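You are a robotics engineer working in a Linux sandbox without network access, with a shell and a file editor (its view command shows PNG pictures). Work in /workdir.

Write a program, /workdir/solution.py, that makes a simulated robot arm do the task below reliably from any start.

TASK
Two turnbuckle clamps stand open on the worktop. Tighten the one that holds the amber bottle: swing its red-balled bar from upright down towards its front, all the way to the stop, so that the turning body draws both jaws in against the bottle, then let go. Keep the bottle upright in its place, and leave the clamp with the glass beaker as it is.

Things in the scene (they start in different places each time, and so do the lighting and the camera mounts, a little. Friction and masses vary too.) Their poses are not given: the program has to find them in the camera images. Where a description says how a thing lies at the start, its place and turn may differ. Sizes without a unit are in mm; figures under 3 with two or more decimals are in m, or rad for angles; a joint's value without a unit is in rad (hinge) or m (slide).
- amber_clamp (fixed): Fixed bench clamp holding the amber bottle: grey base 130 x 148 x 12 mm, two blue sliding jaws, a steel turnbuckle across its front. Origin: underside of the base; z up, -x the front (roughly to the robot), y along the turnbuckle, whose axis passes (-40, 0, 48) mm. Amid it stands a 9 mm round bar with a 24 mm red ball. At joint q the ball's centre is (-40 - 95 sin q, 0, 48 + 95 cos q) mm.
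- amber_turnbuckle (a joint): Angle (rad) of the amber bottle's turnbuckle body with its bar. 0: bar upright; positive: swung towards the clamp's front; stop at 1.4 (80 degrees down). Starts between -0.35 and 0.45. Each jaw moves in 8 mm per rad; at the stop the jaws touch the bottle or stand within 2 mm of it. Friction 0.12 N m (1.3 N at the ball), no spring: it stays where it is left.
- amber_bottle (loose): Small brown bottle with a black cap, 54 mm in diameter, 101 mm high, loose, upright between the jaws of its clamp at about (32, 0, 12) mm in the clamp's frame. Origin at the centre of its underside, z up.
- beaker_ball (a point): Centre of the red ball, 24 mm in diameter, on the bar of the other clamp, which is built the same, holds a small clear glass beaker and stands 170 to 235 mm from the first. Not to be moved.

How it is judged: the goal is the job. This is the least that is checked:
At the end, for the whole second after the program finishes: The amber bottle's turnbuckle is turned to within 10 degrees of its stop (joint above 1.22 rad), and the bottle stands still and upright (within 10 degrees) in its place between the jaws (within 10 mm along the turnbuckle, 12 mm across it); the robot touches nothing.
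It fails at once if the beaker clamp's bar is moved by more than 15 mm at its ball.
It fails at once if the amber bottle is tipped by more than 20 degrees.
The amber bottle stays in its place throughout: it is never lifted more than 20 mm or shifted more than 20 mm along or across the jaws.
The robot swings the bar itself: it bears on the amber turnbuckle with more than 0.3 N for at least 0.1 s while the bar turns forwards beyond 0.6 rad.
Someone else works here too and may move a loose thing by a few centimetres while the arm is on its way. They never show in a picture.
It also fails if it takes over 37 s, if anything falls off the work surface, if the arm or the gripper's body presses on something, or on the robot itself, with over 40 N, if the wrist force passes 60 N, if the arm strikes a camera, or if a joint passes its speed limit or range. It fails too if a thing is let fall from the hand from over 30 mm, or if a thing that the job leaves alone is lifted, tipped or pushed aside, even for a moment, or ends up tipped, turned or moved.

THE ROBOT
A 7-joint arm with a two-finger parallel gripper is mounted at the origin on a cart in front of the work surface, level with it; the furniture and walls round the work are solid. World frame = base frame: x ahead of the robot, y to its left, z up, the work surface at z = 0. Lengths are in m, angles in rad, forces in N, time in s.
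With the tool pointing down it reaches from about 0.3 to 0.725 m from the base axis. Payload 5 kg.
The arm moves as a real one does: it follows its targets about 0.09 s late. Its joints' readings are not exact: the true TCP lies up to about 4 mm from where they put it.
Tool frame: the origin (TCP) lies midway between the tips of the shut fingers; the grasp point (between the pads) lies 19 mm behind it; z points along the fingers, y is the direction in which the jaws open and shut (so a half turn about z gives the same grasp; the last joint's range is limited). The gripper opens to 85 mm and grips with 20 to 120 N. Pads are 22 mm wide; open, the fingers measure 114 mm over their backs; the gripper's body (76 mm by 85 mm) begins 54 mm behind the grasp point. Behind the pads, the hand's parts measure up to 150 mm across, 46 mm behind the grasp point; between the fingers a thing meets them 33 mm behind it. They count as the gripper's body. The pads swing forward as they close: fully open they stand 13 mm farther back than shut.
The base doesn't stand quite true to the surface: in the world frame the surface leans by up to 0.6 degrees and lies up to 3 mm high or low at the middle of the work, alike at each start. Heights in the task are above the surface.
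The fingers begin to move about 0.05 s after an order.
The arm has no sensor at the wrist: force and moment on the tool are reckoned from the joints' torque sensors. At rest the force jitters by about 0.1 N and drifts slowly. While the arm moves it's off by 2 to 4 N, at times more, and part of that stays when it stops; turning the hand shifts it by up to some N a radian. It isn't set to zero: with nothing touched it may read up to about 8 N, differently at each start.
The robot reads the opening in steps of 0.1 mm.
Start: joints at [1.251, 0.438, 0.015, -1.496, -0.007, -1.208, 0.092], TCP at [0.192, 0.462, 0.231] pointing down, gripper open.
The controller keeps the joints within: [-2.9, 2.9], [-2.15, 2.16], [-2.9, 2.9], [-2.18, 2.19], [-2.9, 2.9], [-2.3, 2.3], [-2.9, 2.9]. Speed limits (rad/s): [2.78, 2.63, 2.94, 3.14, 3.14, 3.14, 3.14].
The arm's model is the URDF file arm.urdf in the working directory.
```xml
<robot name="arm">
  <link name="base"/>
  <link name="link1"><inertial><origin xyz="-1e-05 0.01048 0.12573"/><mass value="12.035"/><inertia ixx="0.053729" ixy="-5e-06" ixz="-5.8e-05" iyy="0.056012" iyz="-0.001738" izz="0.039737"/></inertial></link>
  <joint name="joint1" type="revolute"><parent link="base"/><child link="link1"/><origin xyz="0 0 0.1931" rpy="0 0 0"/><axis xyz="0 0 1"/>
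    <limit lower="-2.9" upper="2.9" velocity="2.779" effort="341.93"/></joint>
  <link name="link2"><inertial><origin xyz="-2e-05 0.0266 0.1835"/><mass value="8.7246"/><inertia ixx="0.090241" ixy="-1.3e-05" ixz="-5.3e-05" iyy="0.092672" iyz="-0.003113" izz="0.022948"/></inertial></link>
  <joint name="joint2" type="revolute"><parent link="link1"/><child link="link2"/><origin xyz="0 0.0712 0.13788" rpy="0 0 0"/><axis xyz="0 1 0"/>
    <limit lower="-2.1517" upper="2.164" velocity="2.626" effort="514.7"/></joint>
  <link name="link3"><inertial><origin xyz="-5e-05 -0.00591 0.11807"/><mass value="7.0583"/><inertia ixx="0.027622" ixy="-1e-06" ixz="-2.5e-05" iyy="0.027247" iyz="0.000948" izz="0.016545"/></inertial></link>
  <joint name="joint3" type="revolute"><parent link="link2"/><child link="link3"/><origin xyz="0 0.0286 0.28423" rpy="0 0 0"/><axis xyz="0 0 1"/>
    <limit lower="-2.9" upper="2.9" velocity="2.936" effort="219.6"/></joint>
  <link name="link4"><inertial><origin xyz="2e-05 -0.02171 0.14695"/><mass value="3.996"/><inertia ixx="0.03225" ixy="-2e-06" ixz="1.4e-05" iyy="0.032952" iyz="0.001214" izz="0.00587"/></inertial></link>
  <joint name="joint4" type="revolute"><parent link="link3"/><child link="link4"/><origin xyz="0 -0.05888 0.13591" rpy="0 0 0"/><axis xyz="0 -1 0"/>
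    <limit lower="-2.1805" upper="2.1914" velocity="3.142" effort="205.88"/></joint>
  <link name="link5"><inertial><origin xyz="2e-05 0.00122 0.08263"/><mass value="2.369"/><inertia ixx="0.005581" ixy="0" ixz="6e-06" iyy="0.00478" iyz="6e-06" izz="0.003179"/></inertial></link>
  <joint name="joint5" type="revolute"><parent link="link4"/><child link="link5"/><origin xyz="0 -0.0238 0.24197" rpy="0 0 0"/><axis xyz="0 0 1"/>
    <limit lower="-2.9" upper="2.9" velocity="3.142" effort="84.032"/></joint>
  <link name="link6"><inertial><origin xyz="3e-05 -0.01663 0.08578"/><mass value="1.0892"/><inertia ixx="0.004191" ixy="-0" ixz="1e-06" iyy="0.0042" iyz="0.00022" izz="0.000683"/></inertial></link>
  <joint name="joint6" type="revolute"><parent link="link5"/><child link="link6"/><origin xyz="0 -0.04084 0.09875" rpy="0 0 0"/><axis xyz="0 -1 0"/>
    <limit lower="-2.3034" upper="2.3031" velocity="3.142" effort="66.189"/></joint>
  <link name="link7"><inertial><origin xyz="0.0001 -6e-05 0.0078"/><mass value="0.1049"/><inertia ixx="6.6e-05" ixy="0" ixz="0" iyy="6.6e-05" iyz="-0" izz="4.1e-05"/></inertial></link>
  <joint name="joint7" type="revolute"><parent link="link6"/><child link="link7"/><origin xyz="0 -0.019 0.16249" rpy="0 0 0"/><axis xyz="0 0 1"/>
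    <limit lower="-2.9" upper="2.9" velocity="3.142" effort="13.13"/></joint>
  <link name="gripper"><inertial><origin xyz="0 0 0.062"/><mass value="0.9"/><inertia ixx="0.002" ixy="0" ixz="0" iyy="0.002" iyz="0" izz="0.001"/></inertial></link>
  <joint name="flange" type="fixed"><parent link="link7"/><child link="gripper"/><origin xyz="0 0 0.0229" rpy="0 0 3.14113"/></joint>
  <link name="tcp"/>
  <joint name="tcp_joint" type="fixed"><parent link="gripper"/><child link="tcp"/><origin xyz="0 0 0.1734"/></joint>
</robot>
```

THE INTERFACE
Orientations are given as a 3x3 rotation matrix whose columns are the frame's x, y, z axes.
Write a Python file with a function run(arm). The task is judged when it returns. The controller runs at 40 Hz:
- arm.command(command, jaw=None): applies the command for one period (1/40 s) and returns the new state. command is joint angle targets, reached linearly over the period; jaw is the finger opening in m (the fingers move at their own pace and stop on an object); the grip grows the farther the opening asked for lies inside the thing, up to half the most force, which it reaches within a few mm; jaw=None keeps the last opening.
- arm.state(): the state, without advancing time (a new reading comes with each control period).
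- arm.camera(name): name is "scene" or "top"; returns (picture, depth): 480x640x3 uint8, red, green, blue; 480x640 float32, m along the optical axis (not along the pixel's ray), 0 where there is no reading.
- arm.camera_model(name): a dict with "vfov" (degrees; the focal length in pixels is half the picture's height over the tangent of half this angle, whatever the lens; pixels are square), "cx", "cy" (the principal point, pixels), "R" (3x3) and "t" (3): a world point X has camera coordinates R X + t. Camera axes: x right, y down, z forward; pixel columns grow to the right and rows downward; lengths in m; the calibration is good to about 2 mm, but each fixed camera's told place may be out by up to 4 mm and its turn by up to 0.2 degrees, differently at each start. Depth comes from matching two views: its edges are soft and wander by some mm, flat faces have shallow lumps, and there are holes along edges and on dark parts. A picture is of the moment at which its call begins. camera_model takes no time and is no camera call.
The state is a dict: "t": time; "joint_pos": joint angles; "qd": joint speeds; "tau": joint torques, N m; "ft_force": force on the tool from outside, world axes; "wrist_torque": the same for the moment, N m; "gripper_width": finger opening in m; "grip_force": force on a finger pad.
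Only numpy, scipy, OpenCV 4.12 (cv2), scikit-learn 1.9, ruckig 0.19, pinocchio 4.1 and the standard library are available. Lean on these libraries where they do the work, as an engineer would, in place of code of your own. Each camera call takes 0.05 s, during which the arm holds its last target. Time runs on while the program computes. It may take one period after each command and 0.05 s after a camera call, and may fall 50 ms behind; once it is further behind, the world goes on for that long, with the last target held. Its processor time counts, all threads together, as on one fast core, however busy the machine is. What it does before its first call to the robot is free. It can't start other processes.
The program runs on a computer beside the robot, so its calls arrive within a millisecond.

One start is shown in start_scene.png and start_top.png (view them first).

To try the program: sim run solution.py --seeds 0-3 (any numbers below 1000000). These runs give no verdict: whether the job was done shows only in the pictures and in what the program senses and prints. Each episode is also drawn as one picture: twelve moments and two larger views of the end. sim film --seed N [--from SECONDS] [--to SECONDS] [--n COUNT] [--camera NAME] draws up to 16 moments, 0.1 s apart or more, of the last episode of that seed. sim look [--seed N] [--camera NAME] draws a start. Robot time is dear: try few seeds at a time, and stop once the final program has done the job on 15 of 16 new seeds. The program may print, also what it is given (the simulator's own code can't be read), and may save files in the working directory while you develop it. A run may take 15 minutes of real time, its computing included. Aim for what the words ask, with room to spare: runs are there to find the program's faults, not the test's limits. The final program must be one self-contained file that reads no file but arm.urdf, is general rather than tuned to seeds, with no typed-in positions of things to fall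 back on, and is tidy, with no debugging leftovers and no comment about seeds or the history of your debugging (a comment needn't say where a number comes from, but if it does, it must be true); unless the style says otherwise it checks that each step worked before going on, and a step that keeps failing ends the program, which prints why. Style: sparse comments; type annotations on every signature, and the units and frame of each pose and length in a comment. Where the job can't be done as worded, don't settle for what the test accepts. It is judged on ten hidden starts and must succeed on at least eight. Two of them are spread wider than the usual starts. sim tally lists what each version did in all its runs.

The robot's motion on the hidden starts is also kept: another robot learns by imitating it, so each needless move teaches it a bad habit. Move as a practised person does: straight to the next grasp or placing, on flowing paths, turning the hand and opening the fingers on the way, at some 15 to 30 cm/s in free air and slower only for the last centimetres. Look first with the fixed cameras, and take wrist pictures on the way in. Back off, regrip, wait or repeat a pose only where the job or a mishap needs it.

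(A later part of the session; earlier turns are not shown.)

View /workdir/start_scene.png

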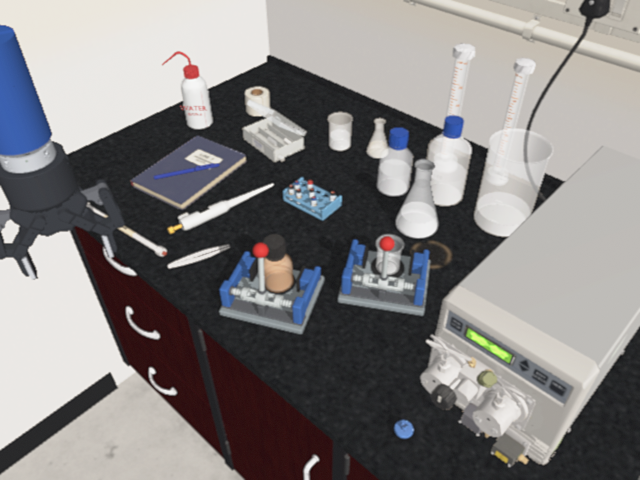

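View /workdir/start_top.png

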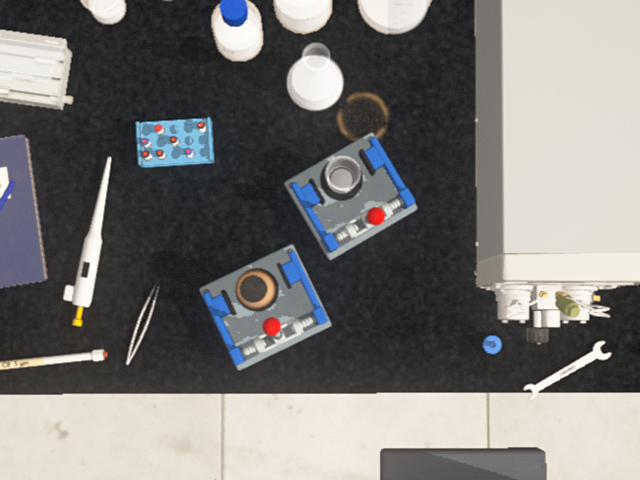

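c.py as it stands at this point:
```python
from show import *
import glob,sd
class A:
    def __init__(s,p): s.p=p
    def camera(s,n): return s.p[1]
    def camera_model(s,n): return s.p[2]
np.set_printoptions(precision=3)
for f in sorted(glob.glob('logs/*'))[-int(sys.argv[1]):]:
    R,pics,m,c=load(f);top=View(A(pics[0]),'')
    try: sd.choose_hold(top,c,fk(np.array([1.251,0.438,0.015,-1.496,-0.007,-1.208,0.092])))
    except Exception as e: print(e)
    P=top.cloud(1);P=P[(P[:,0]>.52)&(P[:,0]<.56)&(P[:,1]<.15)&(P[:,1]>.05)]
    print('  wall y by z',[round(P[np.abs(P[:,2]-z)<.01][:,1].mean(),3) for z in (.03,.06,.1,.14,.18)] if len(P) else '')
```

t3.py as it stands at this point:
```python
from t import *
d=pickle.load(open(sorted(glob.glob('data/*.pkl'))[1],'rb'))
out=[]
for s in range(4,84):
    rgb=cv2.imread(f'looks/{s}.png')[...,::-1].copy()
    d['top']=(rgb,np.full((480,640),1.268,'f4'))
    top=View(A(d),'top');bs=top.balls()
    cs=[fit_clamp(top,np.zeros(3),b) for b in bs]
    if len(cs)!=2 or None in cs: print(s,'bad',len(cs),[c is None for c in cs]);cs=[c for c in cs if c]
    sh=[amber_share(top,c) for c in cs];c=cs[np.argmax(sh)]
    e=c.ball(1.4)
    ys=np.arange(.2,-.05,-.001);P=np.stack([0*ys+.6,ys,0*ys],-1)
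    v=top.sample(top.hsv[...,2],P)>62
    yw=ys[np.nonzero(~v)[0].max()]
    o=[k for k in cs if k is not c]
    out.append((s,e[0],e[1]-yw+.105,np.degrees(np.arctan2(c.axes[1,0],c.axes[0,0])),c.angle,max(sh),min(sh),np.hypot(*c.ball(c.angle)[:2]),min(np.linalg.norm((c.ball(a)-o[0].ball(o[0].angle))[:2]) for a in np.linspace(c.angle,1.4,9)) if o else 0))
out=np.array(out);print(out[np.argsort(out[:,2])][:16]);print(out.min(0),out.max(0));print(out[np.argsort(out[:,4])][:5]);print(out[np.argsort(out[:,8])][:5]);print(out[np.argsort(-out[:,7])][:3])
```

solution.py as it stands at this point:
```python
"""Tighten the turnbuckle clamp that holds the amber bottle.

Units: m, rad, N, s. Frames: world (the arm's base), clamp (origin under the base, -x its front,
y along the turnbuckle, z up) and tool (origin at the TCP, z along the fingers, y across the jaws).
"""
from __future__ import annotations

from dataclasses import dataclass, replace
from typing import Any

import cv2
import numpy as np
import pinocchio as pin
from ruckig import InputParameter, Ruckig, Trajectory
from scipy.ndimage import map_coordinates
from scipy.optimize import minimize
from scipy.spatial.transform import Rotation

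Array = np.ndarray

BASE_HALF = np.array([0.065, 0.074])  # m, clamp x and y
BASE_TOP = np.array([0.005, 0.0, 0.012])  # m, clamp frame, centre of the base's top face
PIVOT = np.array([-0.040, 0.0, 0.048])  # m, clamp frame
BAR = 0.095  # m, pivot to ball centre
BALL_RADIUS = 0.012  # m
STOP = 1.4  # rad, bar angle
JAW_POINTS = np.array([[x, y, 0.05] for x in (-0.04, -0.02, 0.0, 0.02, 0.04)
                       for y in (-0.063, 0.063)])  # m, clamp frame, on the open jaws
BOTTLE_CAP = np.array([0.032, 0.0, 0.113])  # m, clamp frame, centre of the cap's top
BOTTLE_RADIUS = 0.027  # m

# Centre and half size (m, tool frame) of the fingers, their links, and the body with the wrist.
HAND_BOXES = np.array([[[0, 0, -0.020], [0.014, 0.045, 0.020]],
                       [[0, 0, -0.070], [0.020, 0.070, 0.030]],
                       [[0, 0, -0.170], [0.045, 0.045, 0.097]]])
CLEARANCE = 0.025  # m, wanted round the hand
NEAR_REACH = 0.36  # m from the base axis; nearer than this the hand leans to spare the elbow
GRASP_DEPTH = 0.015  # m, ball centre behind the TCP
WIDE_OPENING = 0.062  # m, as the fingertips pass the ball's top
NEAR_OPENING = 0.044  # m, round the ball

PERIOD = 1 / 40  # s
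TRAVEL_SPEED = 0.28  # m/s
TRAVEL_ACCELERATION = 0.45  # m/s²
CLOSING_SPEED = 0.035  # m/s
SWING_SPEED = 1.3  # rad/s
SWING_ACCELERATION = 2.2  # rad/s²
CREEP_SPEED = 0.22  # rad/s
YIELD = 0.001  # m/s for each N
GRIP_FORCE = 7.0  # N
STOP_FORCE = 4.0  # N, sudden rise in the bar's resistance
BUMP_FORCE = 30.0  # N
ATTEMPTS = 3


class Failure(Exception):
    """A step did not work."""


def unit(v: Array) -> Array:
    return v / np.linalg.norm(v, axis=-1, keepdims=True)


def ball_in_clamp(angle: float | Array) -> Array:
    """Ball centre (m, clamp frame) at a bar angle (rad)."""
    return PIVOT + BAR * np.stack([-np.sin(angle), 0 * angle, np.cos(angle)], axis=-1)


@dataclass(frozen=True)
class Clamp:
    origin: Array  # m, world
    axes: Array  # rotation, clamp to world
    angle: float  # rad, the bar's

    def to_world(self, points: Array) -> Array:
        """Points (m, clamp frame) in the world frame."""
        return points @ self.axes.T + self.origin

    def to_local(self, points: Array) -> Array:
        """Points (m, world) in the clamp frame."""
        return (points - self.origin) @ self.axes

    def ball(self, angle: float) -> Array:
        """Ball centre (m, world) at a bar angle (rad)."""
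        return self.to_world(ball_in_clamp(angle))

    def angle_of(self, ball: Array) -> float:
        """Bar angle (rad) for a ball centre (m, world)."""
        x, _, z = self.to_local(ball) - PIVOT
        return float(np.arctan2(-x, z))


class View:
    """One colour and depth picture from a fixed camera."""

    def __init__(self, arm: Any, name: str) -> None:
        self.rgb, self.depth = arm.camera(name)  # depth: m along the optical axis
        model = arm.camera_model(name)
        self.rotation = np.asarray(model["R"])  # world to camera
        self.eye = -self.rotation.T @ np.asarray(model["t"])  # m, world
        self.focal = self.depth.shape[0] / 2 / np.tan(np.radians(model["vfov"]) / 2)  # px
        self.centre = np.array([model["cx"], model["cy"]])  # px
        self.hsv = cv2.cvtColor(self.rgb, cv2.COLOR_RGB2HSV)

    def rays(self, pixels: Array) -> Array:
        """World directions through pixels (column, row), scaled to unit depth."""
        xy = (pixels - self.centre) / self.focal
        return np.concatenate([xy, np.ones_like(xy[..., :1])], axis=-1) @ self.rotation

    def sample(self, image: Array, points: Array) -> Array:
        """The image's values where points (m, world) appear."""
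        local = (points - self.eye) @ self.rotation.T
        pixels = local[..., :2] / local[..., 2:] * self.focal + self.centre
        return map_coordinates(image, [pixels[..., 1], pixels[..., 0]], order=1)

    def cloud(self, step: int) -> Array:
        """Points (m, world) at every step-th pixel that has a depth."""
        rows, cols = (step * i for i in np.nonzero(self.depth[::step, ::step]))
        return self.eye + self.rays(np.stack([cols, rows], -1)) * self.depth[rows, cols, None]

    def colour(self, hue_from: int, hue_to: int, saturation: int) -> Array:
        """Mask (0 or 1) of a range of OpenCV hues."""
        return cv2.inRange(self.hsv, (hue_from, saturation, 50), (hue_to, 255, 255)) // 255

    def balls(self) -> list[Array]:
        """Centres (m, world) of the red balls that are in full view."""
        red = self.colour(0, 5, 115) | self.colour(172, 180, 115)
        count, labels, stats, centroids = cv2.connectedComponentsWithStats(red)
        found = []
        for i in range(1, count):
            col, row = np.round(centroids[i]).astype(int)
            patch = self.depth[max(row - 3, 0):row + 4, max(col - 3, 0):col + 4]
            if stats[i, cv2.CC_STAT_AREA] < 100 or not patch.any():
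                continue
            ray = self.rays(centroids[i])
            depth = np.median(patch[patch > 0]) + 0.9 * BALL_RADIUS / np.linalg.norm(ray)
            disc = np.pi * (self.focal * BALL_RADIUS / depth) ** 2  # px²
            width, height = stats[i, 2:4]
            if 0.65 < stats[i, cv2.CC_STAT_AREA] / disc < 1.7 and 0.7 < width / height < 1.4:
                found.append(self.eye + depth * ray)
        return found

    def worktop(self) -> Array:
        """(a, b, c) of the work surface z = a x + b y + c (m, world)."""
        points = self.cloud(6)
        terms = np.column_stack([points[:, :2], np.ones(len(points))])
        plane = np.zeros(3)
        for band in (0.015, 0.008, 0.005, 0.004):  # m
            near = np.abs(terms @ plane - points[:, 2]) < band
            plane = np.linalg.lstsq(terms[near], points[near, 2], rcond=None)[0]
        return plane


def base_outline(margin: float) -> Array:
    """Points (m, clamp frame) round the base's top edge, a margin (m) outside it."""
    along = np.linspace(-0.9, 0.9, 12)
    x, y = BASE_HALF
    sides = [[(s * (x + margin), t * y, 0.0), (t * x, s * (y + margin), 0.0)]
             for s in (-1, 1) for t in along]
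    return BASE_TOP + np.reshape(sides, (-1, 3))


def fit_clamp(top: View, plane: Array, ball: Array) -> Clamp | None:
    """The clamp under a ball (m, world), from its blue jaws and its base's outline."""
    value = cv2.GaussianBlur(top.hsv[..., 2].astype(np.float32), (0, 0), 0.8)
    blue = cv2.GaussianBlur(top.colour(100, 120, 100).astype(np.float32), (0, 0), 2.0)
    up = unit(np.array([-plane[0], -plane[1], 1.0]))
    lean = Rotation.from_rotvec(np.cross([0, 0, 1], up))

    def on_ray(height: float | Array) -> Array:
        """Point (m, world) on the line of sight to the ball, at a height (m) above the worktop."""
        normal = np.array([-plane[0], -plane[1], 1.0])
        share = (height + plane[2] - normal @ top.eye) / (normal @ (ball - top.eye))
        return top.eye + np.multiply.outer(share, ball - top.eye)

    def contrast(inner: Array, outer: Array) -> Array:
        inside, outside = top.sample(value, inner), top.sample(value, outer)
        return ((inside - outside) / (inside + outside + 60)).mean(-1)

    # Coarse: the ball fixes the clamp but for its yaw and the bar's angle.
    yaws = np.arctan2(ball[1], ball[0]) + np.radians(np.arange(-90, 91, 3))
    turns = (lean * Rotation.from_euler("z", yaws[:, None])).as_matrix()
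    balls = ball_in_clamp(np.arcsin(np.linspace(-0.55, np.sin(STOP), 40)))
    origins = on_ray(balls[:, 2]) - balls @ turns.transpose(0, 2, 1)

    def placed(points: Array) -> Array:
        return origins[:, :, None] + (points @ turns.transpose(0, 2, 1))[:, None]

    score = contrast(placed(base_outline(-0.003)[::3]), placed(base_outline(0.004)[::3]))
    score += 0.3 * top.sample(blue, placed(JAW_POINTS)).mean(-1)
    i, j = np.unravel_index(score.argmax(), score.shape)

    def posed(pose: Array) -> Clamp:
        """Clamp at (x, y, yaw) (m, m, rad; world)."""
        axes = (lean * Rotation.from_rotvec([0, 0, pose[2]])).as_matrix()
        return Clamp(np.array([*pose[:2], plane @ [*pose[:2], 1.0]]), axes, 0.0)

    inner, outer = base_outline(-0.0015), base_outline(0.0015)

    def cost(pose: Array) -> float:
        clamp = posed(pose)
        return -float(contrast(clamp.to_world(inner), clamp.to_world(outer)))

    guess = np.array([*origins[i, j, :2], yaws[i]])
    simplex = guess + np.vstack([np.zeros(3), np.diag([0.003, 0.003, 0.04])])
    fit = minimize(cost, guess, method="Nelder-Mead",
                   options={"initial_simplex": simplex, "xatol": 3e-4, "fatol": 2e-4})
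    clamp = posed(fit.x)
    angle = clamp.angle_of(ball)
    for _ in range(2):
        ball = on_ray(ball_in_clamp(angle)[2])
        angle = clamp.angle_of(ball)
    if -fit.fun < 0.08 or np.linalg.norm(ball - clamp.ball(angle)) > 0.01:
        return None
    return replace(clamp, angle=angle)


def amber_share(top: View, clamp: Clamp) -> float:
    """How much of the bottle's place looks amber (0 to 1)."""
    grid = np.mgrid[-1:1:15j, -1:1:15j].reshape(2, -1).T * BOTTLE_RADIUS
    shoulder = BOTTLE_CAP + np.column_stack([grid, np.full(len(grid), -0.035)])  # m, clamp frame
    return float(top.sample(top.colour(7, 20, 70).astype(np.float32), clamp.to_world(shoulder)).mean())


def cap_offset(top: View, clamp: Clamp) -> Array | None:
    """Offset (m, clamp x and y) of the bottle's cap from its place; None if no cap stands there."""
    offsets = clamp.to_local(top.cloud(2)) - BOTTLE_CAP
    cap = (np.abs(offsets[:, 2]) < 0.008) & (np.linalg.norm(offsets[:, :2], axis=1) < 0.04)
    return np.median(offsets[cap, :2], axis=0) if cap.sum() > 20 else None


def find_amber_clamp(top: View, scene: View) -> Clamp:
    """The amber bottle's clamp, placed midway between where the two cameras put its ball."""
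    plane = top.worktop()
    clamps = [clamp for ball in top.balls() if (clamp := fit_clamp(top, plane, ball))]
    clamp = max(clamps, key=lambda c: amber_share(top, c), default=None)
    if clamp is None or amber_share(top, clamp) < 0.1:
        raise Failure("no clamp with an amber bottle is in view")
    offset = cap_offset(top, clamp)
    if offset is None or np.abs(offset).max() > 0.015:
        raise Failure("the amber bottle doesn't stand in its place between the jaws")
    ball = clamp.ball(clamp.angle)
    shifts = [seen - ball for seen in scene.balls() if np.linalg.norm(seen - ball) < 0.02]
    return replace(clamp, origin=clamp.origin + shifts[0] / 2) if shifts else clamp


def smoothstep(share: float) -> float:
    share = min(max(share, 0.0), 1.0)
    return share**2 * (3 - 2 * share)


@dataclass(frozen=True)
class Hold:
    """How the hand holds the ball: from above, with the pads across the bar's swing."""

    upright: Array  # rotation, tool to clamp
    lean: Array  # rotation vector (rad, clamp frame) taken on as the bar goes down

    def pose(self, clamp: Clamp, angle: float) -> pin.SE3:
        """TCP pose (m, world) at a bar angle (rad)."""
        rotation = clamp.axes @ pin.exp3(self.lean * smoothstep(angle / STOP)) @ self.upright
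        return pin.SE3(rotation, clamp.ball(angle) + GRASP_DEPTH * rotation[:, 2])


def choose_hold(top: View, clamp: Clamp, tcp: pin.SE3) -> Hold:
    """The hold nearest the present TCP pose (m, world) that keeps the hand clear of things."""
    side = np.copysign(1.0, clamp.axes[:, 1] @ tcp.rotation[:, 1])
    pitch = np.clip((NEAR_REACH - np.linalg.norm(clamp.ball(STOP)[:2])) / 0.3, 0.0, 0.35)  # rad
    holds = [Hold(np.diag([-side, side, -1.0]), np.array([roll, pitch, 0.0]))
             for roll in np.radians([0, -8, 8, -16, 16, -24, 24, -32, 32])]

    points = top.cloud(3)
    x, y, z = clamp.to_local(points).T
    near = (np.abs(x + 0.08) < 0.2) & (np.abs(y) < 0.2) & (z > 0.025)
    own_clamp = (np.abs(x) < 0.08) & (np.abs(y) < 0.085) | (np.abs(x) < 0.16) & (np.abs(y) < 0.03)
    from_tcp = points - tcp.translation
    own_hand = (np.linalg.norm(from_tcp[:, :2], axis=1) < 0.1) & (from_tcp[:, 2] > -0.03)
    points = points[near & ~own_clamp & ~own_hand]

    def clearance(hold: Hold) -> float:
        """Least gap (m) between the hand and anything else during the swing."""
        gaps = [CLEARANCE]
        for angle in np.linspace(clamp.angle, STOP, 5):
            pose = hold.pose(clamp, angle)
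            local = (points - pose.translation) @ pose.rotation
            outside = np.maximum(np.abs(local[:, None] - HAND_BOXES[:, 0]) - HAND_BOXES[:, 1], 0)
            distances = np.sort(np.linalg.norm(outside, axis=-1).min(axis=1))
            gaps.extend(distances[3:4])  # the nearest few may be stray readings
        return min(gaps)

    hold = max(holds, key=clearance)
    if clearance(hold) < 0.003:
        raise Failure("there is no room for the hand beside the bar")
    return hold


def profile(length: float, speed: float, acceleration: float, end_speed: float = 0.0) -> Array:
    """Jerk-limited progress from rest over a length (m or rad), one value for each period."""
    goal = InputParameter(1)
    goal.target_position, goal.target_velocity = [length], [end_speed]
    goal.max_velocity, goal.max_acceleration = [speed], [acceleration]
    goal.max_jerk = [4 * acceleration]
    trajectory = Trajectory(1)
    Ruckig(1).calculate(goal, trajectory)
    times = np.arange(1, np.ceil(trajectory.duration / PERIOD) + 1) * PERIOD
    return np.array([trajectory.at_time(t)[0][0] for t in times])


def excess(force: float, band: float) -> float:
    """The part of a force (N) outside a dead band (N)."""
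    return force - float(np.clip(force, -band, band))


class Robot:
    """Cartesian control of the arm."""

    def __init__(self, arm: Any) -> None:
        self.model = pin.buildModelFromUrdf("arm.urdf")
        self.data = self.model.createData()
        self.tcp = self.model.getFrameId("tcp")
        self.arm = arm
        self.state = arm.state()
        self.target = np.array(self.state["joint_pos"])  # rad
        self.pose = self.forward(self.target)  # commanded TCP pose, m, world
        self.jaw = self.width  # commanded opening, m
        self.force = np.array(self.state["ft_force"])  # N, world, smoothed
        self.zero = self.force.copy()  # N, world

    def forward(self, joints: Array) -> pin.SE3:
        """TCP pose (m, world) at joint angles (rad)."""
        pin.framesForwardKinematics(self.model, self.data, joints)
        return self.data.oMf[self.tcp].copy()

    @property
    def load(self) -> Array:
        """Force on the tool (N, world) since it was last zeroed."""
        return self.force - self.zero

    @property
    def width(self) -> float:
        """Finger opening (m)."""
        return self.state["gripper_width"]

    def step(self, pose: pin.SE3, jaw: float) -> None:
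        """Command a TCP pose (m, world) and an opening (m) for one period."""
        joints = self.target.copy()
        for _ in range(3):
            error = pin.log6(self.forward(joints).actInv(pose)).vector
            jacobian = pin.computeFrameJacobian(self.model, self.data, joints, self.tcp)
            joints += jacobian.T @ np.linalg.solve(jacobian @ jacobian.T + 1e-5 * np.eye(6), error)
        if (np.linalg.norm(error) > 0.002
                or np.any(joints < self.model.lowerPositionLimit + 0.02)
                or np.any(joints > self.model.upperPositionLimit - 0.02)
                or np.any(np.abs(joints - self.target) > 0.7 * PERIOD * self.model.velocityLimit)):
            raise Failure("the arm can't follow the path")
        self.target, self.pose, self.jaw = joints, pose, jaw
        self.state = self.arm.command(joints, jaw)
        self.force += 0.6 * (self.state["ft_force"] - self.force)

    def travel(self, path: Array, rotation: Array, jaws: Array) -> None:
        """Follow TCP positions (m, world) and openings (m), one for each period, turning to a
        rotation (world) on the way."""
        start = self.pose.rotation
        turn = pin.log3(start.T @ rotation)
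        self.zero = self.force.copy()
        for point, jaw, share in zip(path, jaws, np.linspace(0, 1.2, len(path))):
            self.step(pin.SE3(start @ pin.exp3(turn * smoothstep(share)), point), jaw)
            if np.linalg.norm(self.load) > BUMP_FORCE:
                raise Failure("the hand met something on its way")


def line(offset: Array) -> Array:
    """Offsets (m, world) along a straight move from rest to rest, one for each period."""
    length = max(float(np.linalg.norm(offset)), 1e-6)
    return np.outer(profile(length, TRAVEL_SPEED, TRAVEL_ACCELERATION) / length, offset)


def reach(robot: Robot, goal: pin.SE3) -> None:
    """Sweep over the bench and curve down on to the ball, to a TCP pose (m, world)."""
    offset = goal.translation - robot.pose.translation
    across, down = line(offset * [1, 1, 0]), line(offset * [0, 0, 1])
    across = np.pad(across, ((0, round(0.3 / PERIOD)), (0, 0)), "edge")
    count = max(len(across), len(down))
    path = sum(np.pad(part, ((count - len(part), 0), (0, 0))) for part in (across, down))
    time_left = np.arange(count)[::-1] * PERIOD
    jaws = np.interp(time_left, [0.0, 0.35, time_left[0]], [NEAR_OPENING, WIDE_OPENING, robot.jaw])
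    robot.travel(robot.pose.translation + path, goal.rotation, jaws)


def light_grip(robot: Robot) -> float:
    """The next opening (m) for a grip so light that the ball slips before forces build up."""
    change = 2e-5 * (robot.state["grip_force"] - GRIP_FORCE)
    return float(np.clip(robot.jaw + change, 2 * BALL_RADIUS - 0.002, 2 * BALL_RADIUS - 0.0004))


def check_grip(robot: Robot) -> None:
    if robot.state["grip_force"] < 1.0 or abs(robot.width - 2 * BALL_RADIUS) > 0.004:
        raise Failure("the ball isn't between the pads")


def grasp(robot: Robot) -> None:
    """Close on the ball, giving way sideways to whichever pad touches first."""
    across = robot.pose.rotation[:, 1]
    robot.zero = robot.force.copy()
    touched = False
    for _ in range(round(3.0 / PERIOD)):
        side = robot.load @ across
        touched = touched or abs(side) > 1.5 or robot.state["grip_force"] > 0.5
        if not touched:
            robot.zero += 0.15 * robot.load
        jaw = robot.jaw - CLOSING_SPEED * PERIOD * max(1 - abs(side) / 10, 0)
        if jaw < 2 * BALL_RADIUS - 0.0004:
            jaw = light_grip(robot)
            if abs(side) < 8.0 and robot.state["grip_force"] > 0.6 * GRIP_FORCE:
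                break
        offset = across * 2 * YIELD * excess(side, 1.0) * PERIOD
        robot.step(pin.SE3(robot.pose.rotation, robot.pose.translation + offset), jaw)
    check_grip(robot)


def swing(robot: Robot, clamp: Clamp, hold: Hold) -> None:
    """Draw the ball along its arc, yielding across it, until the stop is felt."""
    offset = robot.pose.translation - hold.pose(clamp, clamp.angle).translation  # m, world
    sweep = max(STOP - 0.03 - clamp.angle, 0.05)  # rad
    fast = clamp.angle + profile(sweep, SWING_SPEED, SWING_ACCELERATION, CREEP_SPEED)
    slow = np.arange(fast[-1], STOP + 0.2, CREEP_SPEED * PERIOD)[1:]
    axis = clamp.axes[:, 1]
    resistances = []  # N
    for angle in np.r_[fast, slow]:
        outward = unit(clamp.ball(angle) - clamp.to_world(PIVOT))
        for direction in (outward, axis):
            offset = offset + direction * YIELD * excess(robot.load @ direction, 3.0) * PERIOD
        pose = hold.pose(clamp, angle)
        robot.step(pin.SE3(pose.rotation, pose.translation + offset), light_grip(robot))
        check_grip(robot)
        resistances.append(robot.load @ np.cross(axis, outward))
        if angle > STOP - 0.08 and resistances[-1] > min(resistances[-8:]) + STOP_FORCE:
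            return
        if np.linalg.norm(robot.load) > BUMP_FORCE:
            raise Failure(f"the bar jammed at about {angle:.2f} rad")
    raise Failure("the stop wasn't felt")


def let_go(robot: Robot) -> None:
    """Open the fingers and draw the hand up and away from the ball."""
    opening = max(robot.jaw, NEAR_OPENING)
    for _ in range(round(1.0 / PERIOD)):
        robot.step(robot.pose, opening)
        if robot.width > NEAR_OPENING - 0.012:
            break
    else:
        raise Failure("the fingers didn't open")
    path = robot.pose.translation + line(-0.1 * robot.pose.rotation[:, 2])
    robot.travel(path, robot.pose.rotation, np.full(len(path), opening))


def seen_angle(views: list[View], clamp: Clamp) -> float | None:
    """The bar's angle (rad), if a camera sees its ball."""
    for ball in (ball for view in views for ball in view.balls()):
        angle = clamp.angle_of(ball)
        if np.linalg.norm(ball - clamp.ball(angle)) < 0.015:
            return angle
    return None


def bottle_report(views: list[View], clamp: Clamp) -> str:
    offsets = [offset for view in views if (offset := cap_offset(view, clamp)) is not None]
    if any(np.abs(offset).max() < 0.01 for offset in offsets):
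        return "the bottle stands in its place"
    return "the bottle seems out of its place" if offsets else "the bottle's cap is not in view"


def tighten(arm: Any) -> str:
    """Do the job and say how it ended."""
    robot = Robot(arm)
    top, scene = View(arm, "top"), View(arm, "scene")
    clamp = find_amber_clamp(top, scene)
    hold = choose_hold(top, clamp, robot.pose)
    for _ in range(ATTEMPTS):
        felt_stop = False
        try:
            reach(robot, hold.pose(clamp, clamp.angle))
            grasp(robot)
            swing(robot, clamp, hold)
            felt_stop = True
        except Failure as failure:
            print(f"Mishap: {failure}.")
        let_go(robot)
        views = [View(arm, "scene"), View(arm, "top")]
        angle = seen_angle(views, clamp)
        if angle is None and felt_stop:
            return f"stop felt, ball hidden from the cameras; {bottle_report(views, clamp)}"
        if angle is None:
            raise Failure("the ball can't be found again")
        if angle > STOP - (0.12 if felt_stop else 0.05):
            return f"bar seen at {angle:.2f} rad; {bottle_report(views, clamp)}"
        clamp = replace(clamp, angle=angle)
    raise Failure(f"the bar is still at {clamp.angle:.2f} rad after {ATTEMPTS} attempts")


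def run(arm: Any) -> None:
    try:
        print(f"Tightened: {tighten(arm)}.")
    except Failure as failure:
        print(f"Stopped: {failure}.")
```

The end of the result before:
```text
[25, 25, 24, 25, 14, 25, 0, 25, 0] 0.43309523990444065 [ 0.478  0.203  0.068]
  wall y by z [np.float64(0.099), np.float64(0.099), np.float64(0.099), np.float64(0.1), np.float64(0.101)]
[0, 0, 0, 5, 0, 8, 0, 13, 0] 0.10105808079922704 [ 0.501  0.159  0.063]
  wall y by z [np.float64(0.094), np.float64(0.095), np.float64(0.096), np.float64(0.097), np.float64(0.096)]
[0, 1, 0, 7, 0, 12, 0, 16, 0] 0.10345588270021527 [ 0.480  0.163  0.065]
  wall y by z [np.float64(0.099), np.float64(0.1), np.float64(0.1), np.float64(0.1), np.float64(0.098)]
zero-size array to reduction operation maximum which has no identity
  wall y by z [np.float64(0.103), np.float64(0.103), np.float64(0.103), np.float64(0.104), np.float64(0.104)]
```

```bash
cd /workdir; python - <<'E'
s=open('solution.py').read()
def rep(a,b):
    global s
    assert a in s,a; s=s.replace(a,b)
rep('''[[[0, 0, -0.020], [0.014, 0.045, 0.020]],
                       [[0, 0, -0.070], [0.020, 0.070, 0.030]],''','''[[[0, 0, -0.017], [0.012, 0.037, 0.017]],
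                       [[0, 0, -0.042], [0.020, 0.050, 0.008]],
                       [[0, 0, -0.075], [0.020, 0.070, 0.025]],''')
rep("of the fingers, their links, and the body with the wrist.","of the half-open fingers, their links and the body.")
rep("CLEARANCE = 0.025","CLEARANCE = 0.018")
rep("NEAR_OPENING = 0.044  # m, round the ball\n","NEAR_OPENING = 0.044  # m, round the ball\nRETREAT = 0.08  # m, back along tool z\n")
rep("line(-0.1 * robot","line(-RETREAT * robot")
rep('''during the swing."""
        gaps = [CLEARANCE]
        for angle in np.linspace(clamp.angle, STOP, 5):
            pose = hold.pose(clamp, angle)
''','''during the swing and the retreat."""
        poses = [hold.pose(clamp, angle) for angle in np.linspace(clamp.angle, STOP, 5)]
        poses.append(poses[-1] * pin.SE3(np.eye(3), np.array([0.0, 0.0, -RETREAT])))
        gaps = [CLEARANCE]
        for pose in poses:
''')
rep("saturation: int) -> Array","saturation: int, value: int = 50) -> Array")
rep('(hue_from, saturation, 50)','(hue_from, saturation, value)')
rep('of a range of OpenCV hues.','of a range of OpenCV hues, from a least saturation and value.')
rep("self.colour(0, 5, 115) | self.colour(172, 180, 115)","self.colour(0, 5, 115, 85) | self.colour(172, 180, 115, 85)")
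rep("CLOSING_SPEED = 0.035","CLOSING_SPEED = 0.025")
rep("abs(side) / 10","abs(side) / 5")
rep("""            if abs(side) < 8.0 and robot.state["grip_force"] > 0.6 * GRIP_FORCE:
""","""            closed = robot.width < 2 * BALL_RADIUS and robot.state["grip_force"] > 0.6 * GRIP_FORCE
            if closed and abs(side) < 8.0:
""")
open('solution.py','w').write(s)
E
sed 's/^    hold = max(holds, key=clearance)/    print([round(clearance(h)*1e3) for h in holds], clamp.ball(STOP))\n&/' solution.py > sd.py; sed -i '$d' c.py; cat >> c.py <<'E'
    vs=[View(A(p),'') for p in pics];print(' start',[(c.to_local(b)-ball_in_clamp(c.angle))*1e3 for b in vs[1].balls()],'end',seen_angle(vs[2:3],c),seen_angle(vs[3:4],c),[cap_offset(v,c) for v in vs])
    for v in vs[1:3]:
        print('   V',[ (np.percentile(v.sample(v.hsv[...,2],b+np.random.randn(300,3)*.004),[5,50])) for b in v.balls()])
E
python c.py 4; python t3.py | grep -c bad
```

```text
[18, 18, 17, 18, 0, 18, 0, 18, 0] [ 0.478  0.203  0.068]
 start [array([ 44.338, 197.769,  -1.533]), array([-1.212, -0.037, -1.307])] end 1.428797545846849 None [array([ 0.000,  0.002]), array([-0.008, -0.000]), None, array([-0.001,  0.005])]
   V [array([ 155.950,  217.500]), array([ 172.950,  229.000])]
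   V [array([ 158.000,  218.500]), array([ 151.950,  157.000])]
[0, 0, 0, 6, 0, 12, 0, 17, 0] [ 0.501  0.159  0.063]
 start [array([ 103.679,  216.349,    1.825]), array([ 3.922,  0.657,  1.578])] end 1.3841628712832308 1.3671413253773272 [array([-0.007,  0.000]), array([-0.004,  0.000]), array([-0.004, -0.001]), array([-0.006, -0.001])]
   V [array([ 138.950,  203.500]), array([ 155.850,  217.500])]
   V [array([ 147.000,  219.000])]
[0, 3, 0, 9, 0, 15, 0, 18, 0] [ 0.480  0.163  0.065]
 start [array([-19.016, 174.536,   2.954]), array([ 0.282, -1.917,  2.812])] end 1.3753774820519518 1.3294175835649849 [array([-0.003,  0.003]), array([-0.005, -0.010]), array([-0.006, -0.004]), array([-0.001,  0.002])]
   V [array([ 164.950,  236.000]), array([ 176.800,  233.000])]
   V [array([ 161.600,  240.000])]
[18, 18, 18, 18, 18, 18, 18, 18, 18] [ 0.306  0.387  0.063]
 start [array([ 180.938, -251.797,    3.755]), array([ 3.655, -1.472, -1.222])] end 1.4207567768097902 None [array([-0.007, -0.002]), array([-0.005, -0.006]), array([-0.005, -0.007]), array([-0.007, -0.000])]
   V [array([ 191.900,  236.000]), array([ 184.950,  238.000])]
   V [array([ 184.950,  236.000]), array([ 162.000,  183.000])]
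0
```

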